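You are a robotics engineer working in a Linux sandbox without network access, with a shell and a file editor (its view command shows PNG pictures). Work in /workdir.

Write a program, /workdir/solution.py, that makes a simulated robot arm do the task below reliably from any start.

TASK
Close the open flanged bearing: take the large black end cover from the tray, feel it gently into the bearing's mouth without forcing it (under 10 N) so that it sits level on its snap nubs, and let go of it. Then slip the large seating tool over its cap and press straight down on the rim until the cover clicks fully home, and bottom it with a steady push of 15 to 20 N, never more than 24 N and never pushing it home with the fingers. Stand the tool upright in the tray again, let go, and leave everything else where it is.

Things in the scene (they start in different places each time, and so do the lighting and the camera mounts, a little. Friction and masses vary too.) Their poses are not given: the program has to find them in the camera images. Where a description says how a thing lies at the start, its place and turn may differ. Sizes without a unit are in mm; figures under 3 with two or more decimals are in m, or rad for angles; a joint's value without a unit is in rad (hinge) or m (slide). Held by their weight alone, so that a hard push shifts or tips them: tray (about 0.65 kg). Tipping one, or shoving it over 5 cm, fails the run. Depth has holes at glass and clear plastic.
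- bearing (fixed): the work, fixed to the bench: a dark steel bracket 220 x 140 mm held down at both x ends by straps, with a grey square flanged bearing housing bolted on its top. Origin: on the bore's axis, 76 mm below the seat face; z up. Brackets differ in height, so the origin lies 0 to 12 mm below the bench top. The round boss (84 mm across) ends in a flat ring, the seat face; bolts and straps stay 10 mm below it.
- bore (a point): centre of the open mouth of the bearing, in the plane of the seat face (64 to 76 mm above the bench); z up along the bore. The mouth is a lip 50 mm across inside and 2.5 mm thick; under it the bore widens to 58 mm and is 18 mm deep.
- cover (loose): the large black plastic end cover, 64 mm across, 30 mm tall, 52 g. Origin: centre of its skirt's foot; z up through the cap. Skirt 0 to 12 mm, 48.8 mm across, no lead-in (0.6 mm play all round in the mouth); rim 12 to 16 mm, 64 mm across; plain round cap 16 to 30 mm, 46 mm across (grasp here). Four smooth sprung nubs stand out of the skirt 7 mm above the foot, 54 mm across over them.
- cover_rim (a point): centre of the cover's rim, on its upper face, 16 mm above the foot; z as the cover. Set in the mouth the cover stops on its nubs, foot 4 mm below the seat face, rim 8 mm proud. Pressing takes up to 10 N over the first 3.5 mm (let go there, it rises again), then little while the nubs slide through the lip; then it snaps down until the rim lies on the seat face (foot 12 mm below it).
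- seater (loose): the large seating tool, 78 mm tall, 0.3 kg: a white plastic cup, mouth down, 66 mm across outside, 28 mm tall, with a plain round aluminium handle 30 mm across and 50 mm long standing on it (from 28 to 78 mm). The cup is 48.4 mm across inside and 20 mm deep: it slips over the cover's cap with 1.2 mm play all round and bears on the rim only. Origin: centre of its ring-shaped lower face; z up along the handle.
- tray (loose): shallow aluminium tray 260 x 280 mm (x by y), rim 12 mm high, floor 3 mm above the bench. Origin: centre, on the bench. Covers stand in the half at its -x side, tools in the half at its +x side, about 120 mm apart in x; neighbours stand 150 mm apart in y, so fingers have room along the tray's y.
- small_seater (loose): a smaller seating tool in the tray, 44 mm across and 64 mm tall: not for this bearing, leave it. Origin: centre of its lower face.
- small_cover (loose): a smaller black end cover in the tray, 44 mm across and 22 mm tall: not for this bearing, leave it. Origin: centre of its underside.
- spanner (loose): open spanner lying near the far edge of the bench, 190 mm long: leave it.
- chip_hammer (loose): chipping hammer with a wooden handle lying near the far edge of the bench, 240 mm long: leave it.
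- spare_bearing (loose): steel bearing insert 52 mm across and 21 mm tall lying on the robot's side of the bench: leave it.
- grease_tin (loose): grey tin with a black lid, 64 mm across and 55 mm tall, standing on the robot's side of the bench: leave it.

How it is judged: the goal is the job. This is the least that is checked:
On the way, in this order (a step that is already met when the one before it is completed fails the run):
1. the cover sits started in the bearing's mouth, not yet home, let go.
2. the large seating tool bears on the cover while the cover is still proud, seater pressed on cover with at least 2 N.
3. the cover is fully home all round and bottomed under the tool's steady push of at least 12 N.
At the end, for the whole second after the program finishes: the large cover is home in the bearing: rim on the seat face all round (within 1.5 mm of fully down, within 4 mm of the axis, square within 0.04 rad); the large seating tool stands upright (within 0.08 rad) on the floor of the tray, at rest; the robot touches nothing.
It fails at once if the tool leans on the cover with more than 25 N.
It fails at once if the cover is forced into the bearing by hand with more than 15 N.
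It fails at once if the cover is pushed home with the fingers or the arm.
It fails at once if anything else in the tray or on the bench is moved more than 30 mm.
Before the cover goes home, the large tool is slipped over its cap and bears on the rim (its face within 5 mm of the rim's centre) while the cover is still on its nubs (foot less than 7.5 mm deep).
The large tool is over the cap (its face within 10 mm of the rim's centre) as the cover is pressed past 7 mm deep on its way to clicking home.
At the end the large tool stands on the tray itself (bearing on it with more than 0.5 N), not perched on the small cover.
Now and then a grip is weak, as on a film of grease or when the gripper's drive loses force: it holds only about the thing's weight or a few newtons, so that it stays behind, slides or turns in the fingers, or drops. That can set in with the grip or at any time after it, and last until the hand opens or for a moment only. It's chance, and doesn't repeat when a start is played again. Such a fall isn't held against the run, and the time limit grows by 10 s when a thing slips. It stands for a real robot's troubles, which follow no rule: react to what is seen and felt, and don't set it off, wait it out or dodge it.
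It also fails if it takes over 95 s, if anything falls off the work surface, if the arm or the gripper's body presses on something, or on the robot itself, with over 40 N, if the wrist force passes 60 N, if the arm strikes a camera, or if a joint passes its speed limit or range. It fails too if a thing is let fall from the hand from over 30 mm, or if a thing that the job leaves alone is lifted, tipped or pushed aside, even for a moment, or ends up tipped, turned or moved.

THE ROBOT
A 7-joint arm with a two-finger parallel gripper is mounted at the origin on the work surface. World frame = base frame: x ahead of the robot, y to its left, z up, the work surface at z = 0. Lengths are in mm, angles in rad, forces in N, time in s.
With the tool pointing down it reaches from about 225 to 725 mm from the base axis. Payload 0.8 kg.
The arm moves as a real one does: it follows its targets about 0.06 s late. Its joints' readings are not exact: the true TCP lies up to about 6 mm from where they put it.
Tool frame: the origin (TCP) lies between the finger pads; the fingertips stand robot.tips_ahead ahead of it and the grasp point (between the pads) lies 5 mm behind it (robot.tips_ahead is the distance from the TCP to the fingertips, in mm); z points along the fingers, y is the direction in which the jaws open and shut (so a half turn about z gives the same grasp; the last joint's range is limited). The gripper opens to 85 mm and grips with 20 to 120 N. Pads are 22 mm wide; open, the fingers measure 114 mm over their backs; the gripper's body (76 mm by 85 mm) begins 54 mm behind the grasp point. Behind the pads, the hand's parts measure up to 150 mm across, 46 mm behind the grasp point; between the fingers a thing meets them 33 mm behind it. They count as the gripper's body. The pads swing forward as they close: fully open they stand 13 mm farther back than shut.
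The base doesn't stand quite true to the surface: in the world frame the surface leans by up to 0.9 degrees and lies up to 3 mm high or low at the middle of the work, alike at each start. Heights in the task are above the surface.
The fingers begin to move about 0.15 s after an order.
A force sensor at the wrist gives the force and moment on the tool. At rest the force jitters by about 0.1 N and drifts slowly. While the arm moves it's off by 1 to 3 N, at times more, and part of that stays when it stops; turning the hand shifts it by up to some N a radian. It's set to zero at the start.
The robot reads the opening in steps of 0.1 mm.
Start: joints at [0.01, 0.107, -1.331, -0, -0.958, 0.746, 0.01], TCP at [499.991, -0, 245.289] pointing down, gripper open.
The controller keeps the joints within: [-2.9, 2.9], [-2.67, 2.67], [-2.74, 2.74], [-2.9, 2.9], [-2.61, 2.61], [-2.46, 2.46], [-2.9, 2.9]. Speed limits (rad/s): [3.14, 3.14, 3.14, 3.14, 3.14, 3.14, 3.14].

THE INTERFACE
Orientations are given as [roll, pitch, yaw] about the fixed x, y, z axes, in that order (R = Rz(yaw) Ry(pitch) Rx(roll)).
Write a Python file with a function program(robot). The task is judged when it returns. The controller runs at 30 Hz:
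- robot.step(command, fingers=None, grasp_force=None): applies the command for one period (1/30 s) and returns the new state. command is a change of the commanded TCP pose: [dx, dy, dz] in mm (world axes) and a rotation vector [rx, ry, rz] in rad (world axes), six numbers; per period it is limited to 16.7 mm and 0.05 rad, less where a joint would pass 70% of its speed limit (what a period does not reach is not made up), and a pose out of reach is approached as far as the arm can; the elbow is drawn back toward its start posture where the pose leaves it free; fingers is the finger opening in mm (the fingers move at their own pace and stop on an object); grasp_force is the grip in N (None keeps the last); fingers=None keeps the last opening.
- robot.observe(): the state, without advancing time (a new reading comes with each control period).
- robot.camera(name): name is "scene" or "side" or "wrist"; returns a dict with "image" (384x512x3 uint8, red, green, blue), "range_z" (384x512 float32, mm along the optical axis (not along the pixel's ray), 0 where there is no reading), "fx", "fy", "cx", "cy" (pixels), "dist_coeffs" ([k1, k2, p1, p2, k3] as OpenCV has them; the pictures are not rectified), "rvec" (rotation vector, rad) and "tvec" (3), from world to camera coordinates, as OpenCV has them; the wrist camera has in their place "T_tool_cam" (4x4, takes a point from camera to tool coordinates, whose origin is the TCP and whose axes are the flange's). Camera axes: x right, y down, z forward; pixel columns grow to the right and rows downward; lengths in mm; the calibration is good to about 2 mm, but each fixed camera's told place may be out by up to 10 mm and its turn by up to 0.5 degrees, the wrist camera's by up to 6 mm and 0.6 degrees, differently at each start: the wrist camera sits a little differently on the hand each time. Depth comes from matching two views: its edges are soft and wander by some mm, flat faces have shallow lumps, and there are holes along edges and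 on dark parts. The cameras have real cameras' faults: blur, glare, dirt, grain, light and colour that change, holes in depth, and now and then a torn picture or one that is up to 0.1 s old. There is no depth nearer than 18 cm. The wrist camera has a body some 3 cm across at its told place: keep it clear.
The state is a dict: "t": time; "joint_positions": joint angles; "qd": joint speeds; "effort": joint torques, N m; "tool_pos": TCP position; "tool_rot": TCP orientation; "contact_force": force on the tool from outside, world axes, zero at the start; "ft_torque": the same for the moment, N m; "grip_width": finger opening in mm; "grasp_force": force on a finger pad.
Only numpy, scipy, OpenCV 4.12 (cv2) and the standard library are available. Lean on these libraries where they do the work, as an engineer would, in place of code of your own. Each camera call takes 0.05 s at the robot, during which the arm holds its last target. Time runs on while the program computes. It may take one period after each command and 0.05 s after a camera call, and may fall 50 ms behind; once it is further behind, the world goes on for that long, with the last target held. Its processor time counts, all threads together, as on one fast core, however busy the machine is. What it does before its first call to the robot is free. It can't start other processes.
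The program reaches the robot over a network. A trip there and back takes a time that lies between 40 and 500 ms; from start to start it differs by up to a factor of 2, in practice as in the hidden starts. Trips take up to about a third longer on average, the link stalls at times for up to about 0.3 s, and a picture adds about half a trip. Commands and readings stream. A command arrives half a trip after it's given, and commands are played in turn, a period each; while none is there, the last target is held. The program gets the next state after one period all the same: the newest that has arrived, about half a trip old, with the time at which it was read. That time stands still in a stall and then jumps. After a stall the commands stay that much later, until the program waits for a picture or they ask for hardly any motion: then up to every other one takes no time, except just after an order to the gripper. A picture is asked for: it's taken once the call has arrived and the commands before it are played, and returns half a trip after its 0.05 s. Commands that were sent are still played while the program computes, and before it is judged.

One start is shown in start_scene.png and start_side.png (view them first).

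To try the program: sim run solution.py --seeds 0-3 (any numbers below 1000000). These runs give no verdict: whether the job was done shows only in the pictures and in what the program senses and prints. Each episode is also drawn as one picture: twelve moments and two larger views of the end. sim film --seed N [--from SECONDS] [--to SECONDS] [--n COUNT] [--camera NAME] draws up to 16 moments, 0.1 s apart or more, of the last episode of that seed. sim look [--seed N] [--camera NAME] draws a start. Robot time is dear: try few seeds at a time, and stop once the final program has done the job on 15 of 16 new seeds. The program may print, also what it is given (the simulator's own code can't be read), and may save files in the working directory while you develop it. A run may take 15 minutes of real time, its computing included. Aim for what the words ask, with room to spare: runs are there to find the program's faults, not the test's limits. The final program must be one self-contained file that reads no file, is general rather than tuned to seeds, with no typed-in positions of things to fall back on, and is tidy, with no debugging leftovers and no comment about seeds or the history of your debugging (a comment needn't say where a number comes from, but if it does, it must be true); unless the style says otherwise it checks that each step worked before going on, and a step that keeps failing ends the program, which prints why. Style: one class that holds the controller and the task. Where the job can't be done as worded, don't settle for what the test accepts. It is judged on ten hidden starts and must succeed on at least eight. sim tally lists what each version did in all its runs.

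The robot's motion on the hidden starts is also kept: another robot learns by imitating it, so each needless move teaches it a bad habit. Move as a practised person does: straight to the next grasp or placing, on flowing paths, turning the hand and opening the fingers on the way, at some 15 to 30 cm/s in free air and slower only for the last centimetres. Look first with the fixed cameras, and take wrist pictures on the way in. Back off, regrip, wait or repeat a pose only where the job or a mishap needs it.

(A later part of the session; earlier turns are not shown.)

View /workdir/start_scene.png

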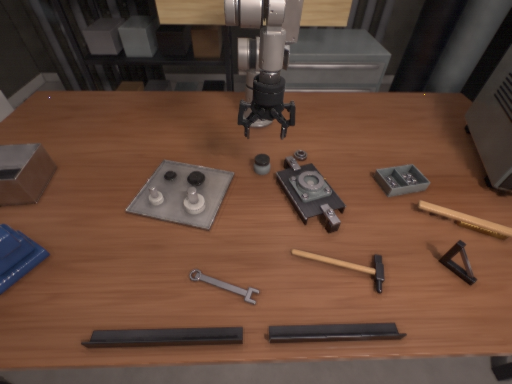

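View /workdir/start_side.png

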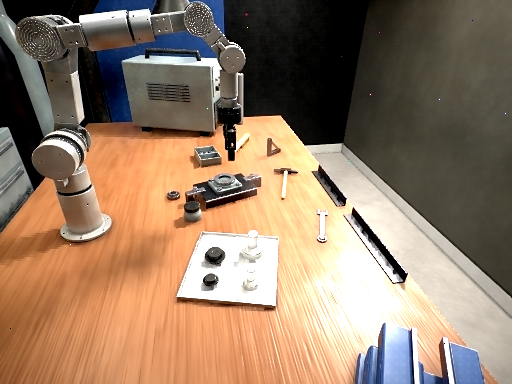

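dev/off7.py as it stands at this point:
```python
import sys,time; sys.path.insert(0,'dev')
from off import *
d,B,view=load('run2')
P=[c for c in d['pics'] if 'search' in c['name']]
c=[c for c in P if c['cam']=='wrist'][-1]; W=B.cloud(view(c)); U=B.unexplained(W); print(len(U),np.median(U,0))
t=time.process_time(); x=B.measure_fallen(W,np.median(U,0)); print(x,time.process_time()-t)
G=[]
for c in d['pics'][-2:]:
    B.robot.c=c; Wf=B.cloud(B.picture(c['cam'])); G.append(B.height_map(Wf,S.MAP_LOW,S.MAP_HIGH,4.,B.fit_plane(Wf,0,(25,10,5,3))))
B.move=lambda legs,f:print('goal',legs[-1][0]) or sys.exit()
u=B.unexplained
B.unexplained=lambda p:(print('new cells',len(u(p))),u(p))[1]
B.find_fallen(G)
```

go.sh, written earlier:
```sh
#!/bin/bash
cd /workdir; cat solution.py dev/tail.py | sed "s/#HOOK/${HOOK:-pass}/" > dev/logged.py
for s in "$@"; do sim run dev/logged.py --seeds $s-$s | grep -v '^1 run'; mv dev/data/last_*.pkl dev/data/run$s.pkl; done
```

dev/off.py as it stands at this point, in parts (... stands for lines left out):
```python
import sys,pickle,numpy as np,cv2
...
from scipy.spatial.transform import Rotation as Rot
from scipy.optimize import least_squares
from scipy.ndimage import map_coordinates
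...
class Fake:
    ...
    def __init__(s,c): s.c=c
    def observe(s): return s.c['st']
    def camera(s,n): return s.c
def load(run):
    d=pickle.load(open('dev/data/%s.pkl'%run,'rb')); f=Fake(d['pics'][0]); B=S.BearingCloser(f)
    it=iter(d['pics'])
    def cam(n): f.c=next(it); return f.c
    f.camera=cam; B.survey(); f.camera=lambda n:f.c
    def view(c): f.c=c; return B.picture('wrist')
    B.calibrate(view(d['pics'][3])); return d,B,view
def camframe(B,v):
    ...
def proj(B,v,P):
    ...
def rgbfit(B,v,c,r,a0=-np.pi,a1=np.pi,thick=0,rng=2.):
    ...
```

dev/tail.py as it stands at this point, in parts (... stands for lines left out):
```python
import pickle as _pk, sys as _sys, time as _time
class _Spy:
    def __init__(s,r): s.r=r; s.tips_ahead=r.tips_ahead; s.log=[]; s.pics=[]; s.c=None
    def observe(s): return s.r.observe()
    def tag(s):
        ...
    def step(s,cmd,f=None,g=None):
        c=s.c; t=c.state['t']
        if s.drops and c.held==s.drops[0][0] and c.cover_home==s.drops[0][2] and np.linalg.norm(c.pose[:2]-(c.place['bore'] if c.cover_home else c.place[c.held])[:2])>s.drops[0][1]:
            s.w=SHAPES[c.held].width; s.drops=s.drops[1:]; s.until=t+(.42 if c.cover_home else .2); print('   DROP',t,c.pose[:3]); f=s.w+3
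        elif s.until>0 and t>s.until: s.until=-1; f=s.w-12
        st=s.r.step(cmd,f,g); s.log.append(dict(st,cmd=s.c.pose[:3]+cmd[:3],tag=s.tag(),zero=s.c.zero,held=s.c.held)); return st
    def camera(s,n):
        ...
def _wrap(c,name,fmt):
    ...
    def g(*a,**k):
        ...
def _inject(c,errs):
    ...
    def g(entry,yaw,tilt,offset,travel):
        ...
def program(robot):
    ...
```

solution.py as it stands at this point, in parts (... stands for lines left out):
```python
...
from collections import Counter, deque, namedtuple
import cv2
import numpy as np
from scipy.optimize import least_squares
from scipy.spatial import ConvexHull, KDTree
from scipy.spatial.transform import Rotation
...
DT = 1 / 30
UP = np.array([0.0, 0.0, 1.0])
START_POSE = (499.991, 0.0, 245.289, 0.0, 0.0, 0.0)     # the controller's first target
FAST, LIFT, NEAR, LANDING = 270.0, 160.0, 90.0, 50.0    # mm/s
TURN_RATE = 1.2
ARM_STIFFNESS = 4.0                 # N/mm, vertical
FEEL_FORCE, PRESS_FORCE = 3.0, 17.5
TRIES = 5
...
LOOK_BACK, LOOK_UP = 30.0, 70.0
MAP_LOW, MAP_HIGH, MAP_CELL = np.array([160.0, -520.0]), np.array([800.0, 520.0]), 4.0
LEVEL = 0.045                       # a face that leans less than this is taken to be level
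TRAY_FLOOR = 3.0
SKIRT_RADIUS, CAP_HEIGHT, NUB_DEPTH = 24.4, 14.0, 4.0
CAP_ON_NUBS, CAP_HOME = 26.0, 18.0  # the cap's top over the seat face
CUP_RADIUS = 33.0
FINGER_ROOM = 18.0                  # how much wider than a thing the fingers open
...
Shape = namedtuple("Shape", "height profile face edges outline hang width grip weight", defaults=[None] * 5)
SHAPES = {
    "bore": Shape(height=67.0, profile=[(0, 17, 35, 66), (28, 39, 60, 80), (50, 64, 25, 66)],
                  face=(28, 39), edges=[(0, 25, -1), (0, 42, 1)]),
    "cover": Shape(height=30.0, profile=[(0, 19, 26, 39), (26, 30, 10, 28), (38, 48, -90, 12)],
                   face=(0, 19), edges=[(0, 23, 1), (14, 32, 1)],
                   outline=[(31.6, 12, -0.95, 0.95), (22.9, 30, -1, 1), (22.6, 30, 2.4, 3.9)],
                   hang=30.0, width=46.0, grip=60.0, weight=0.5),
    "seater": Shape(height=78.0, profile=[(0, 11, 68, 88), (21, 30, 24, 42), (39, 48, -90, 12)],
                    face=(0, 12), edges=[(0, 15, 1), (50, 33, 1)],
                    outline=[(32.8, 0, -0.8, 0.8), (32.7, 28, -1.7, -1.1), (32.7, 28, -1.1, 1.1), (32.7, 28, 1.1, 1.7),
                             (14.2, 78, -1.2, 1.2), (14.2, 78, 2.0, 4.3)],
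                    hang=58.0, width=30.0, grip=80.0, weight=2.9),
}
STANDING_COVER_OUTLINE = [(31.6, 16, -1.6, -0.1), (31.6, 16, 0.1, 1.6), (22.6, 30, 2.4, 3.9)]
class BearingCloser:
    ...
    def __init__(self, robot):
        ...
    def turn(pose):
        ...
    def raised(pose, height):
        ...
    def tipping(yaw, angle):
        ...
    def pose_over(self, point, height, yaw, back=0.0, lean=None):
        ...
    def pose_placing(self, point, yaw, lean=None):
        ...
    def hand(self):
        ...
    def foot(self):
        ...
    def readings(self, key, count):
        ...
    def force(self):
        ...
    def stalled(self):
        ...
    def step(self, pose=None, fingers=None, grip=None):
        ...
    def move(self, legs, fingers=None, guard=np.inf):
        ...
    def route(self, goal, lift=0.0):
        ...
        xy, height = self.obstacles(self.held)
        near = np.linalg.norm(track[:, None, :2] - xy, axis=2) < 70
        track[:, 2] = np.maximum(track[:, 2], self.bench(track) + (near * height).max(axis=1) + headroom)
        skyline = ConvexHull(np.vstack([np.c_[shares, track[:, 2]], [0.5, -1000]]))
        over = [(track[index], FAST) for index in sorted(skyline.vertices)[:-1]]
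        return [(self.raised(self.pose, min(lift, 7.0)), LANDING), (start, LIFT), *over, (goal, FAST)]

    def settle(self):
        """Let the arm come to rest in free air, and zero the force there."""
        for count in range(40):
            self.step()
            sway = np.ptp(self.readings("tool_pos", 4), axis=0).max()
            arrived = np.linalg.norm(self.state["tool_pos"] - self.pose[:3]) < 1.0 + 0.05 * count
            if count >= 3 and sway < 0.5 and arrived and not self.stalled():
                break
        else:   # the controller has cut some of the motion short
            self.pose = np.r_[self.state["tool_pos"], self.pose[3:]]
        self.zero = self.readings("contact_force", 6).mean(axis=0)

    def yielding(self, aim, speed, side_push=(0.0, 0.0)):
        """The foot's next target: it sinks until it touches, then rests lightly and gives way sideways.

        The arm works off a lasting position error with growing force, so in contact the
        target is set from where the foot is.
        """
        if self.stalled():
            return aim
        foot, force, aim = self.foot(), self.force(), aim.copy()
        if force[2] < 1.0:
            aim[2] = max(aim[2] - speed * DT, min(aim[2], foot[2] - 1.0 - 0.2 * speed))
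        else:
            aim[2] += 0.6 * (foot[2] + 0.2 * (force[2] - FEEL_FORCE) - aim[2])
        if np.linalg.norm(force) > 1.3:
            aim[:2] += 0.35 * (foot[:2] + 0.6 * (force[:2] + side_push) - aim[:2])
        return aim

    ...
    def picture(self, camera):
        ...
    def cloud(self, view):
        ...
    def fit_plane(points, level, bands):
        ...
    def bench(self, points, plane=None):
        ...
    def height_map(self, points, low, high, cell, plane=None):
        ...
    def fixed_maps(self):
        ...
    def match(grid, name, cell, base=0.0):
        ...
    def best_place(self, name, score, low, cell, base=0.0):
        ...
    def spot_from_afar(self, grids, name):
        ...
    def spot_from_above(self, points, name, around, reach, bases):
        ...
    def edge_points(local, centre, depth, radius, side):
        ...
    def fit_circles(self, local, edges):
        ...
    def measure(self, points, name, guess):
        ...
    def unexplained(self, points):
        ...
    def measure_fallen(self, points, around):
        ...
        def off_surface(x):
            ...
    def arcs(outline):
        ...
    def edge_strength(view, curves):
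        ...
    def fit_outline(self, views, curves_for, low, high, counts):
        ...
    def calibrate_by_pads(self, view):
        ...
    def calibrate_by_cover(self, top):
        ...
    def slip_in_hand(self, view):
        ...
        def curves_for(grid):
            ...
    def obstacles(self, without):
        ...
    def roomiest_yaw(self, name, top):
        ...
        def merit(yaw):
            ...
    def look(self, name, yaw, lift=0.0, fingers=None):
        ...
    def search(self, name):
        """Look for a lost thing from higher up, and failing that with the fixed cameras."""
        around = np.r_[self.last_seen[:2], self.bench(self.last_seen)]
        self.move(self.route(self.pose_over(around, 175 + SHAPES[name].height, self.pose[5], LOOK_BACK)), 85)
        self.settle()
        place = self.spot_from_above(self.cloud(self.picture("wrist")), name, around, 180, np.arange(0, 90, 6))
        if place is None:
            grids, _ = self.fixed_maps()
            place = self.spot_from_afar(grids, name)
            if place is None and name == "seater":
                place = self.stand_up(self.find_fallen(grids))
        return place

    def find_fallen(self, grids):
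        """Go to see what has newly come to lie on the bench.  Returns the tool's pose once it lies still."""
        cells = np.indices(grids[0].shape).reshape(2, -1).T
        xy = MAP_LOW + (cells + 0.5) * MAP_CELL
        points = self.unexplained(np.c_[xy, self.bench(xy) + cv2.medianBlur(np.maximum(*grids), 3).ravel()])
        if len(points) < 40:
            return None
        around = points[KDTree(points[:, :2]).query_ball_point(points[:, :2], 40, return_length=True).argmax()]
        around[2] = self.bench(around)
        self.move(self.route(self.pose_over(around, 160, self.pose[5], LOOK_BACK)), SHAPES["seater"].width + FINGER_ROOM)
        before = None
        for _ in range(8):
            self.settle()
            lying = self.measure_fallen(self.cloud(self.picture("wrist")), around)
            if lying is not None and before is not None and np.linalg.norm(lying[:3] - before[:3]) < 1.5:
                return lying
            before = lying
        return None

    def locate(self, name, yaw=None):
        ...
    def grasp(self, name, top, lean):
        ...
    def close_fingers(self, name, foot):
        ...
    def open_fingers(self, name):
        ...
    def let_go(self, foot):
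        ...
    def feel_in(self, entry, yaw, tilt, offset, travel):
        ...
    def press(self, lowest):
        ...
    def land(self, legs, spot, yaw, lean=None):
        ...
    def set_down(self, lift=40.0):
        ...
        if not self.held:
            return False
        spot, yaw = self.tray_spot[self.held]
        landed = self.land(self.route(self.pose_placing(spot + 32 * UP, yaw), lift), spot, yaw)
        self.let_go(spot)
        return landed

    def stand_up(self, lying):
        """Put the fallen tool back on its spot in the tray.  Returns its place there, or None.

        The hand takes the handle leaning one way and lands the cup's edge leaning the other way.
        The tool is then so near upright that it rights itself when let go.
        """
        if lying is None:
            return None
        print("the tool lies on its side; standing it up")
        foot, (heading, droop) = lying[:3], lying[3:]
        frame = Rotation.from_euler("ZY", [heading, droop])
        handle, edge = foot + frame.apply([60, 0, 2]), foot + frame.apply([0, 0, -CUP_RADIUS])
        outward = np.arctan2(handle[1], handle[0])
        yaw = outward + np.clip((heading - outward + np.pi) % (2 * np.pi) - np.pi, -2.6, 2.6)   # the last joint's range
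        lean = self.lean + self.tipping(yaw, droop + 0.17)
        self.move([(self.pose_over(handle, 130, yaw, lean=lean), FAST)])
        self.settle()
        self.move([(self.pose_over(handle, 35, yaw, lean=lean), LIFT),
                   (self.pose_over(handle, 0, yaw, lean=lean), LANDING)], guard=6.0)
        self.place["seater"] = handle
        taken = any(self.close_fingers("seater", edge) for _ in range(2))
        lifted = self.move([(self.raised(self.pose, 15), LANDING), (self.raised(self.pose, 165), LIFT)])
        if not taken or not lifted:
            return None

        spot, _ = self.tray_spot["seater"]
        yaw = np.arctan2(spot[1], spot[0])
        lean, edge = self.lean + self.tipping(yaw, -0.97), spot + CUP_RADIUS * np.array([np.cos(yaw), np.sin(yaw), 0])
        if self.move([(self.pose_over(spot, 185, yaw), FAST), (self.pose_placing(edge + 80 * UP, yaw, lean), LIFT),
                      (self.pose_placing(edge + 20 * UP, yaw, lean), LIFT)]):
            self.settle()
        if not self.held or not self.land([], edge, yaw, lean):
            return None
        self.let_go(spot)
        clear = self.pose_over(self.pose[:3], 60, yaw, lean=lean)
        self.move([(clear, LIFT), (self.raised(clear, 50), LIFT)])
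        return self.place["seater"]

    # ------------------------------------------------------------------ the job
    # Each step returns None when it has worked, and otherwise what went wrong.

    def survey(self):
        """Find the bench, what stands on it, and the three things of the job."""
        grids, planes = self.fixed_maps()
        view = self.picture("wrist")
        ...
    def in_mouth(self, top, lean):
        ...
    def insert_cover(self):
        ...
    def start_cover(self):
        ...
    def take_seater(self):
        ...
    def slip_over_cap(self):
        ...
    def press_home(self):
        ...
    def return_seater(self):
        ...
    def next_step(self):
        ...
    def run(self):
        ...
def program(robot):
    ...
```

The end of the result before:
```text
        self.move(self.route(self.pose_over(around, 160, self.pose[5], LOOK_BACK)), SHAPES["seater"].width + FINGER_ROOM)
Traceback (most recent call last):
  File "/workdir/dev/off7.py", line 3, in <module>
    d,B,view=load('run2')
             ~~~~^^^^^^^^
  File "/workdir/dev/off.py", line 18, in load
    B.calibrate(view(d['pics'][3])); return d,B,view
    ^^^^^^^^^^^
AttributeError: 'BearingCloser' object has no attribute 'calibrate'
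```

```bash
cd /workdir; sed -i 's/B.calibrate(view/B.calibrate_by_pads(view/' dev/off.py; python3 - <<'EOF'
s=open('solution.py').read()
s=s.replace('''        self.move(self.route(self.pose_over(around, 160, self.pose[5], LOOK_BACK)), SHAPES["seater"].width + FINGER_ROOM)
''','''        self.move(self.route(self.pose_over(around, 160, self.pose[5], LOOK_BACK)),
                  SHAPES["seater"].width + FINGER_ROOM)
''')
open('solution.py','w').write(s)
EOF
python3 dev/off7.py
```

```text
4900 [580.68 -23.48  60.65]
[563.95 -36.03  46.02   0.47   0.33] 0.37913717800000013
new cells 246
goal [558.71 -23.   167.42   0.01  -0.01   0.  ]
```

```bash
cd /workdir; sed -i "s/    #HOOK/    _wrap(c,'find_fallen',lambda r,a:(r,))\n    _wrap(c,'stand_up',lambda r,a:(r,))\n    #HOOK/" dev/tail.py; sed -i 's/(.42 if c.cover_home else .2)/(.42 if s.slide else .2)/; s/s.w=SHAPES\[c.held\].width;/s.w=SHAPES[c.held].width; s.slide=s.drops[0][1]<0;/' dev/tail.py; HOOK="spy.drops=[('seater',130,False),('seater',130,True)]" dev/go.sh 2 7 | grep -v fit_circ
```

```text
seed 2: ran (60.63 s, 1.02 s of it while the program computed)
  peaks (forces smoothed over 0.04 s; joint_speed as a share of its limit): {'wrist_N': 6.87, 'joint_speed': 0.71}
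  printed:
       2.4 in_mouth [-106.63 -465.59  -42.12] [ 4.   -2.24  0.  ] 0 -0.5
       7.4 slip_in_hand 0.89 0.02 0.63
       10.7 feel_in 4.18 [ 0.02 -0.76 -4.18]
       12.6 in_mouth [-0.36 -0.81 25.44] [ 4.   -2.24  0.  ] -0.12 -0.5
       DROP 18.1417 [ 496.49 -135.96  136.72]
    press_home: the tool slipped out of the fingers; trying again
       22.8 find_fallen [561.61 -31.09  45.74   0.42   0.33]
    the tool lies on its side; standing it up
       43.8 stand_up [ 481.49 -273.04   85.36]
    press_home: the tool is not to be seen upright anywhere; trying again
    press_home: the tool is not to be seen upright anywhere; trying again
    press_home: the tool is not to be seen upright anywhere; trying again
    stopped, as press_home failed 5 times: the tool is not to be seen upright anywhere
seed 2 drawn, picture: /workdir/pics/film_35_2.png
seed 7: ran (79.95 s, 1.14 s of it while the program computed)
  peaks (forces smoothed over 0.04 s; joint_speed as a share of its limit): {'wrist_N': 7.59, 'joint_speed': 0.7}
  printed:
       2.1 in_mouth [ 11.28 257.69 -36.59] [-0.24  0.24  2.24] 0 0.0
       6.4 slip_in_hand -0.79 0.01 0.57
       9.5 feel_in 4.17 [-1.01  0.16 -4.17]
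       11.0 in_mouth [-0.32 -0.17 25.55] [-0.24  0.24  2.24] 0.88 0.0
       DROP 16.1083 [576.45  18.54 163.48]
    press_home: the tool slipped out of the fingers; trying again
       20.3 find_fallen [593.48 -10.1   45.01   1.67   0.34]
    the tool lies on its side; standing it up
       41.5 stand_up [620.47 142.59  86.94]
       48.6 slip_in_hand 6.7 0.32 17.78
    press_home: the tool moved in the fingers; trying again
       57.5 slip_in_hand 6.7 0.32 17.79
    press_home: the tool moved in the fingers; trying again
       66.5 slip_in_hand 6.7 0.32 17.84
    press_home: the tool moved in the fingers; trying again
       75.5 slip_in_hand 24.94 0.11 7.28
    stopped, as press_home failed 5 times: the tool moved in the fingers
seed 7 drawn, picture: /workdir/pics/film_36_7.png
```

```bash
cd /workdir; python3 - <<'EOF'
import pickle,numpy as np
np.set_printoptions(precision=2,suppress=True,linewidth=200)
for r,a,b in((2,22.8,46),(7,20,44)):
  L=pickle.load(open('/workdir/dev/data/run%d.pkl'%r,'rb'))['log']
  for l in [l for l in L if a<l['t']<b][::16]: print(round(l['t'],1),l['tag'][:14],l['cmd'].round(0),(l['tool_pos']-l['cmd']).round(1),l['tool_rot'],l['joint_positions'],(l['contact_force']-l['zero']).round(1),round(l['grip_width'],1))
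EOF
sim film --seed 2 --from 23 --to 46 --n 16 --camera side
```

```text
22.9 move<stand_up [562.  -5. 168.] [0.3 0.1 0.4] [-3.13 -0.   -0.5 ] [-0.    0.31 -1.28  0.01 -0.84  0.7   0.5 ] [-0.   0.1 -0. ] 48.0
23.4 move<stand_up [608.   4. 157.] [-18.8  -3.2   4. ] [ 3.07  0.09 -0.27] [ 0.04  0.52 -1.05 -0.04 -0.82  0.87  0.3 ] [0.8 1.  0.4] 48.0
24.0 move<stand_up [667.  16. 143.] [-10.9  -1.2  -1.1] [3.09 0.42 0.28] [ 0.1   1.18 -0.23 -0.15 -0.54  1.59 -0.25] [ 0.3 -0.3 -0. ] 48.0
24.5 settle<stand_u [670.  17. 143.] [-1.9  0.8 -1.7] [3.13 0.48 0.4 ] [ 0.1   1.4  -0.02 -0.17 -0.03  2.15 -0.37] [0.5 1.1 0.4] 48.0
25.0 settle<stand_u [670.  17. 143.] [-2.1 -0.5  0.4] [3.13 0.48 0.39] [ 0.1   1.4  -0.02 -0.17 -0.03  2.15 -0.37] [ 0.5  1.  -0.4] 48.0
25.6 move<stand_up [647.   7.  96.] [14.9  5.6 34.9] [3.13 0.48 0.39] [ 0.1   1.23 -0.27 -0.17 -0.16  1.93 -0.35] [ 0.2 -0.4  1.4] 48.0
26.1 move<stand_up [623.  -4.  47.] [ 4.5  1.4 14.6] [3.13 0.48 0.39] [ 0.08  1.06 -0.65 -0.16 -0.3   1.59 -0.33] [-0.6 -0.4  0.5] 48.0
26.6 move<stand_up [614.  -8.  28.] [0.7 0.7 7. ] [3.13 0.48 0.39] [ 0.08  1.04 -0.71 -0.16 -0.38  1.46 -0.32] [ 0.  -0.1 -0.1] 48.0
27.1 close_fingers< [614.  -8.  28.] [-2.3 -1.   1. ] [3.13 0.48 0.39] [ 0.08  1.04 -0.71 -0.16 -0.45  1.4  -0.32] [-0.1 -0.1 -0.2] 42.9
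27.7 move<stand_up [614.  -8.  32.] [-2.2 -1.  -3.1] [3.13 0.48 0.39] [ 0.08  1.05 -0.68 -0.16 -0.5   1.36 -0.32] [-0.1 -0.8  4.7] 27.5
28.2 move<stand_up [614.  -8.  91.] [ -2.5   0.4 -42.5] [3.14 0.48 0.39] [ 0.08  1.04 -0.65 -0.16 -0.55  1.36 -0.33] [ 1.4 -0.8 -0.5] 27.5
28.8 move<stand_up [614.  -8. 175.] [ -2.2  -0.5 -41.8] [3.13 0.48 0.39] [ 0.08  0.98 -0.55 -0.17 -0.6   1.46 -0.35] [ 0.4  0.3 -1.5] 27.5
29.3 move<stand_up [609. -17. 193.] [2.2 8.7 0.8] [3.13 0.48 0.39] [ 0.09  0.97 -0.44 -0.18 -0.61  1.57 -0.38] [-0.2 -0.1 -0.6] 27.5
29.8 move<stand_up [ 549. -137.  193.] [32.2 65.7  3.5] [3.05 0.35 0.16] [-0.01  0.7  -0.79 -0.16 -0.71  1.27 -0.23] [-0.3  0.  -2.6] 27.5
30.4 move<stand_up [ 488. -260.  191.] [27.  60.   6.1] [ 3.06  0.09 -0.28] [-0.3   0.34 -1.2  -0.09 -0.78  0.9  -0.03] [-0.7 -1.7  0.3] 27.5
30.9 move<stand_up [ 495. -282.  169.] [-14.4   3.8  18.3] [-3.13 -0.27 -0.54] [-0.52  0.   -1.62  0.01 -0.74  0.5   0.02] [ 1.4 -3.5 -2.1] 27.5
31.4 move<stand_up [ 504. -287.  119.] [-9.   3.  45.4] [-3.11 -0.8  -0.54] [-0.52 -0.35 -2.18  0.02 -0.56 -0.06 -0.  ] [-0.9 -1.6  1.9] 27.5
32.0 settle<stand_u [ 504. -287.   94.] [ 3.8  7.1 27.8] [-3.08 -0.98 -0.55] [-0.49 -0.33 -2.48  0.7   0.1   0.11 -0.66] [-1.3  0.2 -0.9] 27.5
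32.5 settle<stand_u [ 504. -287.   94.] [ 4.2  3.9 25.3] [-3.08 -0.99 -0.56] [-0.49 -0.31 -2.46  1.04  0.1   0.1  -1.01] [-1.5 -0.2  0.2] 27.5
33.0 settle<stand_u [ 504. -287.   94.] [ 3.7  2.7 24.2] [-3.09 -0.99 -0.56] [-0.5  -0.31 -2.46  1.06  0.07  0.08 -1.02] [-1.5 -0.4  0.4] 27.5
33.5 move<land [ 507. -285.  107.] [ 1.   0.5 11.7] [-3.09 -0.99 -0.56] [-0.5  -0.31 -2.46  1.08  0.07  0.07 -1.04] [-0.3  0.3  0. ] 27.5
34.1 move<land [ 504. -286.   81.] [-2.1 -4.  20.1] [-3.11 -0.98 -0.56] [-0.6  -0.27 -2.47  2.09 -0.11 -0.04 -2.11] [0.6 0.7 0.9] 27.5
34.6 land<stand_up [ 504. -287.   77.] [-4.1 -2.5  0.8] [-3.1  -0.97 -0.56] [-0.62 -0.19 -2.49  2.52 -0.2  -0.05 -2.56] [ 0.1  0.3 -0.2] 27.5
35.2 land<stand_up [ 504. -287.   75.] [-0.9  0.4  2.4] [-3.09 -0.98 -0.56] [-0.62 -0.18 -2.5   2.55 -0.23 -0.04 -2.59] [ 0.  -0.2 -0.5] 27.5
35.7 land<stand_up [ 504. -287.   75.] [-0.3  0.6  3.1] [-3.09 -0.99 -0.56] [-0.62 -0.18 -2.5   2.56 -0.24 -0.05 -2.6 ] [ 0.3 -0.  -0.4] 27.5
36.2 land<stand_up [ 504. -287.   75.] [-0.3  0.6  3.1] [-3.08 -0.99 -0.56] [-0.62 -0.18 -2.5   2.56 -0.25 -0.06 -2.6 ] [ 0.1 -0.1 -0.3] 27.5
36.8 land<stand_up [ 504. -287.   75.] [-0.2  0.6  3.2] [-3.08 -0.99 -0.56] [-0.63 -0.18 -2.5   2.56 -0.26 -0.06 -2.6 ] [ 0.3 -0.1 -0.1] 27.5
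37.3 land<stand_up [ 504. -287.   75.] [-0.3  0.6  3.1] [-3.08 -0.99 -0.56] [-0.63 -0.18 -2.5   2.56 -0.26 -0.06 -2.6 ] [ 0.2 -0.1 -0.2] 27.5
37.8 land<stand_up [ 504. -287.   75.] [-0.3  0.6  3.1] [-3.09 -0.99 -0.56] [-0.63 -0.18 -2.5   2.56 -0.27 -0.07 -2.6 ] [ 0.4  0.1 -0.2] 27.5
38.4 land<stand_up [ 504. -287.   75.] [-0.3  0.6  3.1] [-3.09 -0.99 -0.56] [-0.63 -0.18 -2.51  2.56 -0.27 -0.07 -2.6 ] [ 0.2 -0.  -0.2] 27.5
38.9 land<stand_up [ 504. -287.   75.] [-0.2  0.6  3.1] [-3.09 -0.99 -0.56] [-0.63 -0.18 -2.51  2.56 -0.27 -0.07 -2.6 ] [ 0.2  0.  -0.1] 27.5
39.4 land<stand_up [ 504. -287.   75.] [-0.2  0.7  3.1] [-3.09 -0.99 -0.56] [-0.63 -0.18 -2.51  2.56 -0.27 -0.07 -2.6 ] [ 0.2  0.1 -0.1] 27.5
40.0 land<stand_up [ 504. -287.   75.] [-0.3  0.7  3.1] [-3.09 -0.99 -0.56] [-0.63 -0.18 -2.51  2.56 -0.28 -0.07 -2.6 ] [ 0.2 -0.1  0. ] 27.5
40.5 land<stand_up [ 504. -287.   75.] [-0.3  0.7  3. ] [-3.09 -0.99 -0.56] [-0.63 -0.18 -2.51  2.56 -0.28 -0.07 -2.6 ] [ 0.  -0.1 -0.1] 27.5
41.0 land<stand_up [ 504. -287.   75.] [-0.2  0.7  3.1] [-3.09 -0.99 -0.56] [-0.63 -0.18 -2.51  2.56 -0.28 -0.07 -2.6 ] [ 0.3  0.  -0.3] 27.5
41.5 land<stand_up [ 504. -287.   75.] [-0.2  0.6  3.1] [-3.09 -0.99 -0.56] [-0.63 -0.18 -2.51  2.56 -0.28 -0.07 -2.6 ] [ 0.4 -0.1 -0.1] 27.5
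42.1 land<stand_up [ 504. -287.   75.] [-0.2  0.6  3.1] [-3.09 -0.99 -0.56] [-0.63 -0.18 -2.51  2.56 -0.28 -0.07 -2.6 ] [ 0.3 -0.1 -0.2] 27.5
42.6 open_fingers<l [ 504. -287.   75.] [-0.2  0.6  3.1] [-3.09 -0.99 -0.56] [-0.63 -0.18 -2.51  2.56 -0.28 -0.07 -2.6 ] [-0.2  0.1 -0.1] 28.9
43.2 move<stand_up [ 474. -270.  100.] [18.9 -7.8 -9.1] [-3.08 -0.99 -0.57] [-0.66 -0.27 -2.55  2.26 -0.3  -0.12 -2.32] [-0.5 -0.4  5. ] 48.0
43.7 move<stand_up [ 461. -262.  158.] [ 12.9  -1.  -13.9] [-3.07 -0.99 -0.56] [-0.88 -0.33 -2.41  1.26 -1.06 -0.7  -1.43] [-0.4  1.   4.1] 48.0
45.4 move<search [ 459. -262.  187.] [ 15.4  -5.5 -26.9] [-3.08 -0.94 -0.57] [-0.81 -0.14 -2.13  0.83 -1.5  -1.16 -0.95] [ 0.5 -0.5  3.5] 75.1
45.9 move<search [ 454. -260.  250.] [  4.9  15.7 -98.2] [-3.08 -0.85 -0.57] [-0.65  0.22 -1.91  0.66 -2.38 -2.18 -0.7 ] [2.2 0.6 4.9] 85.0
20.1 settle<find_fa [551.  17. 166.] [-0.2 -0.  -0.4] [-3.13 -0.   -0.  ] [ 0.03  0.28 -1.32  0.01 -0.86  0.68  0.03] [ 0.1 -0.1  0.2] 48.0
20.9 move<stand_up [556.  31. 162.] [-2.3 -9.4  3.5] [ 3.11 -0.01  0.12] [ 0.07  0.29 -1.32 -0.03 -0.85  0.68 -0.05] [-0.4 -0.3  0.6] 48.0
21.4 move<stand_up [567.  65. 153.] [-2.3 -8.4  3.2] [2.97 0.11 0.71] [ 0.25  0.35 -1.28 -0.21 -0.83  0.7  -0.46] [-0.9  1.1 -0.6] 48.0
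21.9 move<stand_up [578.  99. 144.] [-2.2 -7.8  2.3] [3.   0.37 1.3 ] [ 0.41  0.47 -1.21 -0.38 -0.81  0.77 -0.9 ] [-3.   1.5 -1.9] 48.0
22.5 settle<stand_u [581. 109. 141.] [ 0.8  0.7 -0.4] [3.13 0.5  1.67] [ 0.49  0.55 -1.15 -0.46 -0.8   0.83 -1.17] [-2.1  0.6 -1. ] 48.0
23.0 move<stand_up [583.  91. 108.] [ 0.  11.2 20.8] [3.13 0.5  1.67] [ 0.48  0.56 -1.17 -0.47 -0.8   0.8  -1.16] [-0.5  0.2 -0.7] 48.0
23.5 move<stand_up [586.  59.  50.] [-1.2  3.7  7.4] [3.14 0.5  1.67] [ 0.41  0.6  -1.27 -0.48 -0.76  0.69 -1.15] [-0.7  0.3  0.1] 48.0
24.1 move<stand_up [588.  48.  28.] [-0.2  2.5  4.4] [3.13 0.5  1.67] [ 0.39  0.63 -1.3  -0.49 -0.74  0.65 -1.14] [ 0.6 -0.5 -0.7] 48.0
24.6 close_fingers< [588.  47.  27.] [ 0.3  0.2 -0.1] [3.13 0.5  1.67] [ 0.39  0.63 -1.3  -0.49 -0.74  0.64 -1.14] [-0.3 -0.  -0.2] 39.6
25.1 move<stand_up [588.  47.  32.] [ 0.2 -0.1 -5.1] [3.13 0.5  1.67] [ 0.39  0.63 -1.3  -0.49 -0.74  0.64 -1.14] [0.5 0.9 4.5] 27.6
25.7 move<stand_up [588.  47.  95.] [ -0.2  -0.3 -22.2] [3.14 0.5  1.67] [ 0.39  0.57 -1.28 -0.48 -0.78  0.68 -1.18] [0.4 0.3 0.2] 27.5
26.2 move<stand_up [588.  47. 179.] [ -0.3   0.  -20. ] [3.14 0.5  1.67] [ 0.39  0.49 -1.19 -0.48 -0.83  0.78 -1.26] [-0.2 -0.4 -0.8] 27.5
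26.7 move<stand_up [589.  51. 192.] [-1.7 -3.9 -0.1] [3.13 0.5  1.66] [ 0.39  0.47 -1.15 -0.48 -0.85  0.82 -1.28] [-0.2  0.2 -0.2] 27.5
27.3 move<stand_up [602.  89. 193.] [ -4.6 -11.1   0.6] [2.98 0.29 1.16] [ 0.34  0.48 -1.07 -0.33 -0.83  0.83 -0.86] [ 1.1  0.3 -1.2] 27.5
27.8 move<stand_up [615. 128. 194.] [ -5.1 -12.    0. ] [3.03 0.06 0.58] [ 0.27  0.51 -0.99 -0.12 -0.81  0.85 -0.32] [ 1.  -0.   1.1] 27.5
28.3 move<stand_up [631. 144. 178.] [-7.  -4.2  9. ] [ 3.14 -0.19  0.23] [ 0.23  0.36 -1.21 -0.   -0.77  0.61 -0.  ] [ 2.3 -0.2  1.4] 27.5
28.9 move<stand_up [646. 148. 144.] [-6.5 -3.  19.2] [-3.14 -0.82  0.23] [ 0.23 -0.04 -1.93  0.   -0.54 -0.11 -0.  ] [-0.7 -0.3  1.2] 27.5
29.4 settle<stand_u [646. 148.  98.] [ 0.1 15.9 33.1] [-3.12 -0.98  0.23] [ 0.23 -0.02 -2.15  0.68 -0.06 -0.02 -0.68] [ 1.2 -0.6  2.1] 27.5
29.9 settle<stand_u [646. 148.  98.] [ 0.2 14.2 27.8] [-3.11 -0.98  0.22] [ 0.23 -0.01 -2.16  0.95 -0.04 -0.02 -0.95] [ 0.2 -0.7  0.7] 27.5
30.5 settle<stand_u [646. 148.  98.] [ 1.2 13.3 28.2] [-3.11 -0.98  0.22] [ 0.23 -0.01 -2.15  0.96 -0.06 -0.03 -0.96] [ 0.3 -0.8  1. ] 27.5
31.0 move<land [647. 160. 121.] [1.2 1.3 6.1] [-3.12 -0.98  0.23] [ 0.23 -0.01 -2.15  1.02 -0.05 -0.02 -1.02] [-0.1  0.2 -0.7] 27.5
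31.5 move<land [647. 152.  96.] [ 1.2 -2.4 13.9] [-3.13 -0.97  0.22] [ 0.2   0.02 -2.17  2.11 -0.02  0.02 -2.12] [ 1.   0.1 -0.7] 27.5
32.1 move<land [646. 148.  81.] [-1.8 -4.4  1.3] [-3.13 -0.96  0.22] [ 0.17  0.07 -2.18  2.51 -0.05  0.04 -2.55] [-0.2 -0.5 -0.2] 27.5
32.6 land<stand_up [646. 148.  81.] [-0.1  1.6  5.3] [-3.11 -0.98  0.22] [ 0.16  0.08 -2.19  2.54 -0.09  0.04 -2.57] [-0.1 -0.1 -0. ] 27.5
33.1 land<stand_up [646. 148.  81.] [-0.2  1.8  5.2] [-3.11 -0.98  0.22] [ 0.16  0.08 -2.2   2.54 -0.11  0.03 -2.57] [ 0.1 -0.2  0. ] 27.5
33.7 land<stand_up [646. 148.  81.] [-0.2  1.8  5.2] [-3.11 -0.98  0.22] [ 0.16  0.08 -2.2   2.54 -0.12  0.02 -2.58] [ 0.1 -0.1 -0.1] 27.5
34.2 land<stand_up [646. 148.  81.] [-0.2  1.8  5.2] [-3.11 -0.98  0.22] [ 0.16  0.08 -2.2   2.54 -0.13  0.02 -2.58] [ 0.3 -0.2 -0.1] 27.5
34.7 land<stand_up [646. 148.  81.] [-0.2  1.8  5.3] [-3.11 -0.98  0.22] [ 0.16  0.08 -2.2   2.54 -0.13  0.01 -2.58] [ 0.2 -0.2 -0.1] 27.5
35.3 land<stand_up [646. 148.  81.] [-0.2  1.8  5.3] [-3.11 -0.98  0.22] [ 0.16  0.08 -2.2   2.54 -0.14  0.01 -2.58] [ 0.  -0.2 -0.2] 27.5
35.8 land<stand_up [646. 148.  81.] [-0.2  1.8  5.2] [-3.11 -0.98  0.22] [ 0.16  0.08 -2.2   2.54 -0.14  0.01 -2.58] [ 0.3 -0.2 -0.1] 27.5
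36.3 land<stand_up [646. 148.  81.] [-0.2  1.8  5.3] [-3.11 -0.98  0.22] [ 0.16  0.08 -2.2   2.54 -0.14  0.01 -2.58] [ 0.2 -0.1 -0.1] 27.5
36.9 land<stand_up [646. 148.  81.] [-0.2  1.8  5.2] [-3.11 -0.98  0.22] [ 0.16  0.08 -2.2   2.54 -0.14  0.   -2.58] [ 0.1 -0.1 -0.1] 27.5
37.4 land<stand_up [646. 148.  81.] [-0.2  1.8  5.2] [-3.11 -0.98  0.22] [ 0.16  0.08 -2.2   2.54 -0.14  0.   -2.58] [ 0.2 -0.2 -0.1] 27.5
37.9 land<stand_up [646. 148.  81.] [-0.2  1.8  5.2] [-3.11 -0.98  0.22] [ 0.16  0.08 -2.2   2.54 -0.14  0.   -2.58] [ 0.1 -0.2 -0.1] 27.5
38.5 land<stand_up [646. 148.  81.] [-0.2  1.8  5.3] [-3.11 -0.98  0.22] [ 0.16  0.08 -2.2   2.54 -0.14  0.   -2.58] [ 0.2 -0.3 -0.2] 27.5
39.0 land<stand_up [646. 148.  81.] [-0.2  1.8  5.3] [-3.11 -0.98  0.22] [ 0.16  0.08 -2.2   2.54 -0.14  0.   -2.58] [ 0.3 -0.3 -0.2] 27.5
39.5 land<stand_up [646. 148.  81.] [-0.2  1.8  5.2] [-3.11 -0.98  0.22] [ 0.16  0.08 -2.2   2.54 -0.14  0.   -2.58] [ 0.1 -0.2 -0. ] 27.5
40.1 land<stand_up [646. 148.  81.] [-0.2  1.8  5.2] [-3.11 -0.98  0.22] [ 0.16  0.08 -2.2   2.54 -0.14  0.   -2.58] [ 0.1 -0.2 -0. ] 27.5
40.6 move<stand_up [639. 146.  86.] [7.6 4.4 1.9] [-3.11 -0.98  0.22] [ 0.15  0.08 -2.2   2.53 -0.15  0.   -2.57] [ 0.2 -0.1  2.4] 48.0
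41.1 move<stand_up [598. 136. 144.] [ 11.2   8.7 -25. ] [-3.1  -0.98  0.22] [ 0.09 -0.11 -2.3   1.69 -0.34 -0.19 -1.76] [ 0.5 -0.6  3.4] 48.0
41.7 move<look [597. 136. 164.] [  7.9   9.4 -14.9] [-3.09 -0.97  0.21] [-0.01 -0.06 -2.1   1.04 -0.95 -0.68 -1.15] [-0.2 -0.1  2.6] 48.0
42.2 move<look [593. 136. 159.] [ -3.   21.4 -28.6] [-3.08 -0.76  0.22] [ 0.2   0.29 -1.59  0.16 -1.77 -1.27 -0.16] [-0.1 -1.3  1.8] 48.0
42.7 settle<look [591. 136. 157.] [ -1.1  20.3 -25.3] [-3.08 -0.28  0.21] [ 0.23  0.54 -1.03  0.06 -1.75 -0.46  0.01] [1.4 0.7 3.2] 48.0
43.3 settle<look [591. 136. 157.] [ -1.4  20.2 -24.7] [-3.08 -0.27  0.21] [ 0.23  0.48 -1.11  0.06 -1.56 -0.29  0.01] [ 1.3 -0.1  2.8] 48.0
43.8 settle<look [591. 136. 157.] [  3.8  21.  -20.6] [-3.09 -0.29  0.21] [ 0.23  0.44 -1.16  0.05 -1.46 -0.21  0.01] [1.6 0.5 3. ] 48.0
picture: /workdir/pics/part_1_2.png
```

```bash
cd /workdir; python3 - <<'EOF'
s=open('solution.py').read()
def rep(a,b,n=1):
    global s
    assert s.count(a)==n,(a,s.count(a)); s=s.replace(a,b)
a=s.index('    def settle('); b=s.index('    def yielding(')
s=s[:a]+'''    def settle(self):
        """Let the arm come to rest in free air, and zero the force there."""
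        for count in range(40):
            self.step()
            rotation, tcp = self.hand()
            turn = rotation * Rotation.from_euler("x", np.pi)
            arrived = (np.linalg.norm(tcp - self.pose[:3]) < 1.0 + 0.05 * count
                       and (self.turn(self.pose).inv() * turn).magnitude() < 0.015)
            sway = np.ptp(self.readings("tool_pos", 4), axis=0).max()
            if count >= 3 and sway < 0.5 and arrived and not self.stalled():
                break
        else:   # the controller has cut some motion short, so go on from where the arm is
            lean = Rotation.align_vectors([turn.apply(UP)], [UP])[0].as_rotvec()[:2]
            self.pose = np.r_[tcp, lean, self.pose[5]]
            self.pose[5] += (self.turn(self.pose).inv() * turn).as_rotvec()[2]
        self.zero = self.readings("contact_force", 6).mean(axis=0)

'''+s[b:]
a=s.index('    def stand_up('); b=s.index('    # ------------------------------------------------------------------ the job')
s=s[:a]+'''    def take_fallen(self, foot, heading, droop):
        """Lift the lying tool by its handle, the hand leaning toward the handle's end as far as it reaches.

        Returns that lean's angle, or None.  The cup's lowest edge counts as the held tool's foot.
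        """
        frame = Rotation.from_euler("ZY", [heading, droop])
        handle, edge = foot + frame.apply([60, 0, 2]), foot + frame.apply([0, 0, -CUP_RADIUS])
        outward = np.arctan2(handle[1], handle[0])
        yaw = outward + np.clip((heading - outward + np.pi) % (2 * np.pi) - np.pi, -2.6, 2.6)   # the last joint's range
        for angle in (0.5, 0.35, 0.2):
            lean = self.lean + self.tipping(yaw, angle)
            if np.linalg.norm(self.pose_over(handle, 360, yaw, lean=lean)[:2]) < 740:           # the wrist's reach
                break
        near = self.pose_over(handle, 55, yaw, lean=lean)
        self.move([(self.raised(near, 70), FAST), (near, LIFT)])
        self.settle()
        self.move([(near, LIFT), (self.pose_over(handle, 0, yaw, lean=lean), LANDING)], guard=6.0)
        self.place["seater"] = handle
        taken = any(self.close_fingers("seater", edge) for _ in range(2))
        lifted = self.move([(self.raised(self.pose, 15), LANDING), (self.raised(self.pose, 165), LIFT)])
        return angle if taken and lifted else None

    def stand_up(self, lying):
        """Put the fallen tool back on its spot in the tray.  Returns its place there, or None.

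        The hand leans over until the tool is so near upright that it rights itself when let go.
        It leans to a side, for with the fingers pointing away from the base the wrist is singular.
        """
        print("the tool lies on its side; standing it up")
        angle = self.take_fallen(lying[:3], *lying[3:])
        if angle is None:
            return None
        angle -= np.pi / 2 + lying[4] - 0.42
        (spot, _), (xy, height) = self.tray_spot["seater"], self.obstacles("seater")

        def room(yaw):
            ahead, aside = ((xy - spot[:2]) @ Rotation.from_euler("z", yaw).as_matrix()[:2, :2]).T
            under = (ahead < 0) & (abs(aside) < 85)
            return np.min(40 + ahead[under] / np.tan(angle) - height[under], initial=40)

        yaw = max(np.arctan2(spot[1], spot[0]) + np.array([-1.1, 1.1]), key=room)
        lean, edge = self.lean + self.tipping(yaw, angle), spot + CUP_RADIUS * np.array([np.cos(yaw), np.sin(yaw), 0])
        above = self.pose_placing(edge + 20 * UP, yaw, lean)
        if self.move([(self.pose_over(spot, 185, yaw), FAST), (self.raised(above, 70), LIFT), (above, LIFT)]):
            self.settle()
        if not self.held or not self.land([(above, LIFT)], edge, yaw, lean):
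            return None
        self.let_go(spot)
        clear = self.pose_over(self.pose[:3], 50, yaw, lean=lean)
        self.move([(clear, LIFT), (self.raised(clear, 60), LIFT)])
        return self.place["seater"]

'''+s[b:]
rep('''            if place is None and name == "seater":
                place = self.stand_up(self.find_fallen(grids))
''','''            if place is None and name == "seater" and (lying := self.find_fallen(grids)) is not None:
                place = self.stand_up(lying)
''')
open('solution.py','w').write(s)
EOF
awk 'length>120' solution.py; HOOK="spy.drops=[('seater',130,False)]" dev/go.sh 2 7 | grep -v fit_circ;  python3 - <<'EOF'
import pickle,numpy as np
np.set_printoptions(precision=2,suppress=True,linewidth=200)
for r,a,b in((2,22.8,42),(7,20,40)):
  L=pickle.load(open('/workdir/dev/data/run%d.pkl'%r,'rb'))['log']
  for l in [l for l in L if a<l['t']<b][::22]: print(round(l['t'],1),l['tag'][:14],l['cmd'].round(0),(l['tool_pos']-l['cmd']).round(1),l['joint_positions'],(l['contact_force']-l['zero']).round(1),round(l['grip_width'],1))
EOF
```

```text
seed 2: ran (58.93 s, 0.64 s of it while the program computed)
  peaks (forces smoothed over 0.04 s; joint_speed as a share of its limit): {'wrist_N': 13.79, 'joint_speed': 0.43}
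  printed:
       2.3 in_mouth [-106.68 -465.53  -42.14] [ 4.   -2.24  0.  ] 0 -0.5
       7.3 slip_in_hand 0.86 0.02 0.59
       10.3 feel_in 4.25 [-0.72  0.32 -4.25]
       12.2 in_mouth [-0.76  0.01 25.46] [ 4.   -2.24  0.  ] -0.12 -0.5
       DROP 17.8083 [ 496.41 -135.91  136.75]
    press_home: the tool slipped out of the fingers; trying again
       22.6 find_fallen [568.41 -37.75  45.8    0.49   0.33]
    the tool lies on its side; standing it up
       36.8 stand_up [ 481.44 -273.     85.41]
       44.3 slip_in_hand -0.39 0.0 0.75
       47.6 feel_in 13.99 [ -0.72  -0.51 -13.99]
       50.8 press [-1.65 -1.32  3.96] [-3.47 -2.85 17.12]
    done: the cover is home and the tool stands in the tray
seed 2 drawn, picture: /workdir/pics/film_37_2.png
seed 7: ran (53.58 s, 0.87 s of it while the program computed)
  peaks (forces smoothed over 0.04 s; joint_speed as a share of its limit): {'wrist_N': 15.52, 'joint_speed': 0.42}
  printed:
       2.1 in_mouth [ 11.14 257.8  -37.13] [0.   0.24 2.48] 0 0.0
       6.4 slip_in_hand -1.15 0.01 0.88
       9.4 feel_in 4.24 [-1.25  0.28 -4.24]
       11.0 in_mouth [-0.22 -0.15 25.61] [0.   0.24 2.48] 1.0 0.0
       DROP 15.8833 [577.04  18.33 163.57]
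    press_home: the tool slipped out of the fingers; trying again
       20.3 find_fallen [599.53 -11.07  44.76   1.68   0.34]
    the tool lies on its side; standing it up
       34.1 stand_up [621.4  142.46  87.51]
       40.3 slip_in_hand 1.19 0.01 0.76
       43.9 feel_in 14.2 [  0.37  -0.01 -14.2 ]
       46.9 press [-0.19 -0.06  4.28] [-5.23  1.6  17.25]
    done: the cover is home and the tool stands in the tray
seed 7 drawn, picture: /workdir/pics/film_38_7.png
22.8 move<take_fall [567.  -9. 168.] [0.3 0.  0.5] [-0.01  0.32 -1.27  0.01 -0.84  0.7   0.49] [0.1 0.  0.2] 48.0
23.6 move<take_fall [613.  -4. 156.] [-11.4  -1.4   0.9] [ 0.05  0.61 -0.94 -0.07 -0.8   0.95  0.02] [ 1.1 -0.1 -0.2] 48.0
24.2 move<take_fall [635.  -2.  85.] [ 0.7 -0.4 21.3] [ 0.08  0.94 -0.63 -0.14 -0.68  1.2  -0.43] [0.6 0.7 0.7] 48.0
25.0 move<take_fall [634.  -3.  75.] [1.8 0.8 4.5] [ 0.08  0.95 -0.67 -0.14 -0.67  1.17 -0.43] [0.1 0.5 0.7] 48.0
25.8 move<take_fall [623.  -8.  41.] [ 3.6  1.8 11.3] [ 0.08  0.94 -0.74 -0.14 -0.67  1.11 -0.42] [ 0.5 -0.   0.8] 48.0
26.4 close_fingers< [619. -11.  28.] [0.1 0.  0. ] [ 0.07  0.94 -0.8  -0.14 -0.66  1.06 -0.42] [-0.3  0.2 -0.3] 48.0
27.2 move<take_fall [619. -11.  32.] [-0.1  0.1 -3.7] [ 0.07  0.94 -0.8  -0.14 -0.67  1.05 -0.42] [-0.1  0.4  3.5] 27.5
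27.9 move<take_fall [619. -11. 123.] [ -0.1  -0.4 -45.6] [ 0.07  0.89 -0.76 -0.14 -0.7   1.11 -0.43] [-1.3  0.9 -3.9] 27.3
28.7 move<stand_up [619. -11. 193.] [ 0.4  0.3 -3.5] [ 0.07  0.84 -0.6  -0.15 -0.73  1.29 -0.46] [1.2 0.5 0.3] 27.3
29.4 move<stand_up [572. -99. 193.] [23.4 42.7  2.2] [-0.    0.67 -0.8  -0.14 -0.78  1.13 -0.16] [-0.1 -0.2 -0.3] 27.3
30.1 move<stand_up [ 515. -208.  193.] [21.8 41.   3.4] [-0.23  0.4  -1.12 -0.09 -0.84  0.87  0.51] [-2.2 -0.8  0.8] 27.3
30.6 move<stand_up [ 480. -282.  185.] [18.4 43.5 11.5] [-0.41  0.3  -1.24 -0.03 -0.86  0.77  0.91] [-2.5 -1.1 -0.1] 27.3
31.6 move<stand_up [ 480. -299.  153.] [ 2.9  9.9 25.9] [-0.04  0.18 -1.67 -0.78 -0.85  0.51  1.78] [-1.6 -1.4  0.9] 27.3
32.4 settle<stand_u [ 480. -299.   97.] [3.2 2.4 5.9] [ 0.1   0.47 -1.78 -1.13 -0.84  0.54  2.25] [-1.1  1.5  0.4] 27.3
33.1 move<land [ 480. -299.   93.] [-0.2 -0.1  3.7] [ 0.1   0.48 -1.78 -1.14 -0.85  0.54  2.26] [0.2 0.1 0. ] 27.3
33.8 land<stand_up [ 480. -299.   79.] [-0.5 -0.   0.8] [ 0.1   0.52 -1.77 -1.14 -0.85  0.53  2.29] [-0.   0.1 -0.1] 27.3
34.5 land<stand_up [ 480. -299.   74.] [0.1 0.1 2.6] [ 0.1   0.53 -1.77 -1.14 -0.85  0.53  2.3 ] [ 0.5  0.2 -0.2] 27.3
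35.3 open_fingers<l [ 480. -299.   69.] [-0.1 -0.   2. ] [ 0.1   0.55 -1.76 -1.15 -0.85  0.52  2.31] [ 0.4 -0.2 -0. ] 27.3
36.0 move<stand_up [ 480. -284.   77.] [  0.  -15.7  -6.6] [ 0.1   0.55 -1.76 -1.15 -0.85  0.52  2.31] [0.5 0.2 3.7] 48.0
36.7 move<stand_up [ 482. -254.  151.] [ -0.1   0.2 -26. ] [ 0.2   0.44 -1.75 -1.08 -0.92  0.58  2.23] [-1.1  0.2  4.3] 48.0
37.5 move<look [ 480. -249.  153.] [-1.6 -2.4 -2. ] [ 0.11  0.27 -1.72 -0.89 -0.91  0.52  1.97] [0.  0.4 3.9] 48.0
38.2 settle<look [ 479. -244.  156.] [-3.7 -1.9  0.5] [-0.4   0.21 -1.42 -0.09 -0.88  0.59  1.11] [-0.2 -1.5  3.8] 48.0
39.1 move<grasp [ 479. -246.  153.] [-0.2  2.8  2.6] [-0.47  0.25 -1.38  0.01 -0.87  0.64  1.03] [0.2 0.  0.2] 48.0
39.9 move<grasp [ 482. -296.   72.] [ 1.3 -1.3 12.8] [-0.55  0.39 -1.37  0.01 -0.79  0.58  0.95] [ 0.6 -0.1  0.1] 48.0
40.6 close_fingers< [ 482. -296.   65.] [-0.1 -0.1  0.5] [-0.55  0.41 -1.39  0.01 -0.77  0.56  0.95] [-0.4  0.2 -2.6] 28.7
41.3 move<slip_over [ 482. -296.  119.] [ -2.8   1.9 -36.3] [-0.55  0.39 -1.37  0.01 -0.79  0.59  0.95] [ 0.8  0.8 -1.3] 28.2
20.0 settle<find_fa [555.  17. 166.] [-0.2 -0.1 -0.4] [ 0.03  0.3  -1.3   0.01 -0.85  0.69  0.03] [ 0.1 -0.2  0.1] 48.0
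21.1 move<take_fall [566.  34. 160.] [-2.2 -4.9  3.3] [ 0.13  0.32 -1.29 -0.11 -0.84  0.68 -0.25] [ 1.  -0.1 -0.6] 48.0
21.8 move<take_fall [584.  62. 149.] [-2.7 -4.7  2.6] [ 0.33  0.43 -1.23 -0.34 -0.81  0.74 -0.86] [-0.8 -0.3 -1.5] 48.0
22.5 move<take_fall [590.  72.  79.] [-0.4  0.8 12.7] [ 0.42  0.57 -1.23 -0.47 -0.77  0.73 -1.19] [-2.1  0.3 -0.5] 48.0
23.3 move<take_fall [591.  68.  69.] [0.7 2.9 5.4] [ 0.42  0.59 -1.24 -0.47 -0.76  0.71 -1.17] [ 0.1 -0.3  0.4] 48.0
24.0 move<take_fall [593.  51.  37.] [-0.4  3.2  6.1] [ 0.39  0.62 -1.28 -0.48 -0.74  0.66 -1.16] [ 0.   0.1 -0.4] 48.0
24.7 close_fingers< [594.  46.  27.] [ 0.2  0.1 -0.1] [ 0.38  0.64 -1.29 -0.48 -0.73  0.64 -1.16] [-0.3 -0.4 -0.3] 45.5
25.5 move<take_fall [594.  46.  40.] [ -2.   -0.8 -11.9] [ 0.38  0.64 -1.29 -0.48 -0.74  0.64 -1.16] [ 0.4 -0.6 -1.4] 27.6
26.2 move<take_fall [594.  46. 148.] [ -0.3  -0.1 -23.3] [ 0.38  0.53 -1.22 -0.47 -0.81  0.73 -1.25] [-0.  -0.7 -2. ] 27.6
26.9 move<stand_up [594.  48. 192.] [-1.  -2.1 -0.2] [ 0.38  0.48 -1.13 -0.47 -0.84  0.82 -1.3 ] [ 0.6 -0.4 -0.5] 27.6
27.7 move<stand_up [603.  79. 193.] [-2.8 -6.9  0.6] [ 0.34  0.49 -1.07 -0.34 -0.84  0.83 -0.61] [ 1.3 -0.6 -1.5] 27.6
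28.4 move<stand_up [612. 112. 194.] [-3.8 -9.8  0.2] [ 0.29  0.51 -1.   -0.19 -0.82  0.84  0.14] [ 2.1 -0.3  0.5] 27.6
29.1 move<stand_up [622. 138. 192.] [-4.7 -6.1  1.8] [ 0.24  0.53 -0.96 -0.03 -0.8   0.85  0.97] [ 1.7 -1.9  1. ] 27.6
29.9 move<stand_up [637. 123. 166.] [-2.8  4.9 12.8] [ 0.61  0.41 -1.38 -0.76 -0.79  0.56  1.67] [ 0.4 -1.4  0.7] 27.6
30.6 settle<stand_u [638. 122.  99.] [-0.4  0.2  0.2] [ 0.7   0.59 -1.5  -1.05 -0.77  0.52  2.02] [ 1.6 -1.6 -0.3] 27.6
31.3 move<land [638. 122.  88.] [ 0.1 -0.   7.8] [ 0.7   0.6  -1.5  -1.05 -0.77  0.52  2.04] [0.1 0.2 0.2] 27.6
32.1 land<stand_up [638. 122.  79.] [-0.1 -0.1  1.1] [ 0.7   0.63 -1.5  -1.06 -0.76  0.51  2.06] [ 0.  -0.   0.1] 27.6
32.8 open_fingers<l [638. 122.  76.] [ 0.3 -0.2  0.2] [ 0.7   0.63 -1.5  -1.06 -0.76  0.51  2.07] [-0.5  0.   2.8] 27.6
33.5 move<stand_up [612. 152. 114.] [  7.7  -7.4 -17.1] [ 0.76  0.59 -1.5  -1.03 -0.79  0.54  2.05] [0.7 0.1 2.4] 48.0
34.3 move<look [610. 154. 164.] [-0.4 -1.  -0.7] [ 0.78  0.49 -1.48 -1.   -0.84  0.58  1.95] [-0.1 -0.1  3.4] 48.0
35.0 move<look [603. 164. 158.] [-0.7 -3.4  3. ] [ 0.44  0.42 -1.22 -0.28 -0.79  0.65  1.36] [ 0.6 -1.1  3.9] 48.0
36.0 move<grasp [603. 165. 156.] [-1.   0.9  1.6] [ 0.27  0.51 -1.06  0.01 -0.78  0.78  1.17] [-0.2 -0.1 -0.4] 48.0
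36.8 move<grasp [625. 142.  73.] [ 0.8 -0.4 12.2] [ 0.23  0.62 -1.09  0.01 -0.72  0.71  1.13] [-0.8  0.1  0.7] 48.0
37.5 close_fingers< [625. 142.  67.] [0.5 0.2 0.8] [ 0.23  0.63 -1.11  0.01 -0.7   0.69  1.13] [-0.   0.3 -2. ] 28.6
38.2 move<slip_over [619. 125. 116.] [  5.2  16.4 -19.6] [ 0.23  0.6  -1.08  0.01 -0.72  0.73  1.11] [1.  1.3 0.7] 28.2
39.0 move<slip_over [556. -44. 187.] [14.1 33.8 -7.3] [-0.01  0.33 -1.24  0.01 -0.85  0.72  0.39] [-0.6  0.  -0.1] 28.2
39.7 settle<slip_ov [ 522. -135.  193.] [ 1.  -0.2  4. ] [-0.25  0.23 -1.31  0.01 -0.89  0.7  -0.25] [-0.3  0.9  0.2] 28.2
```

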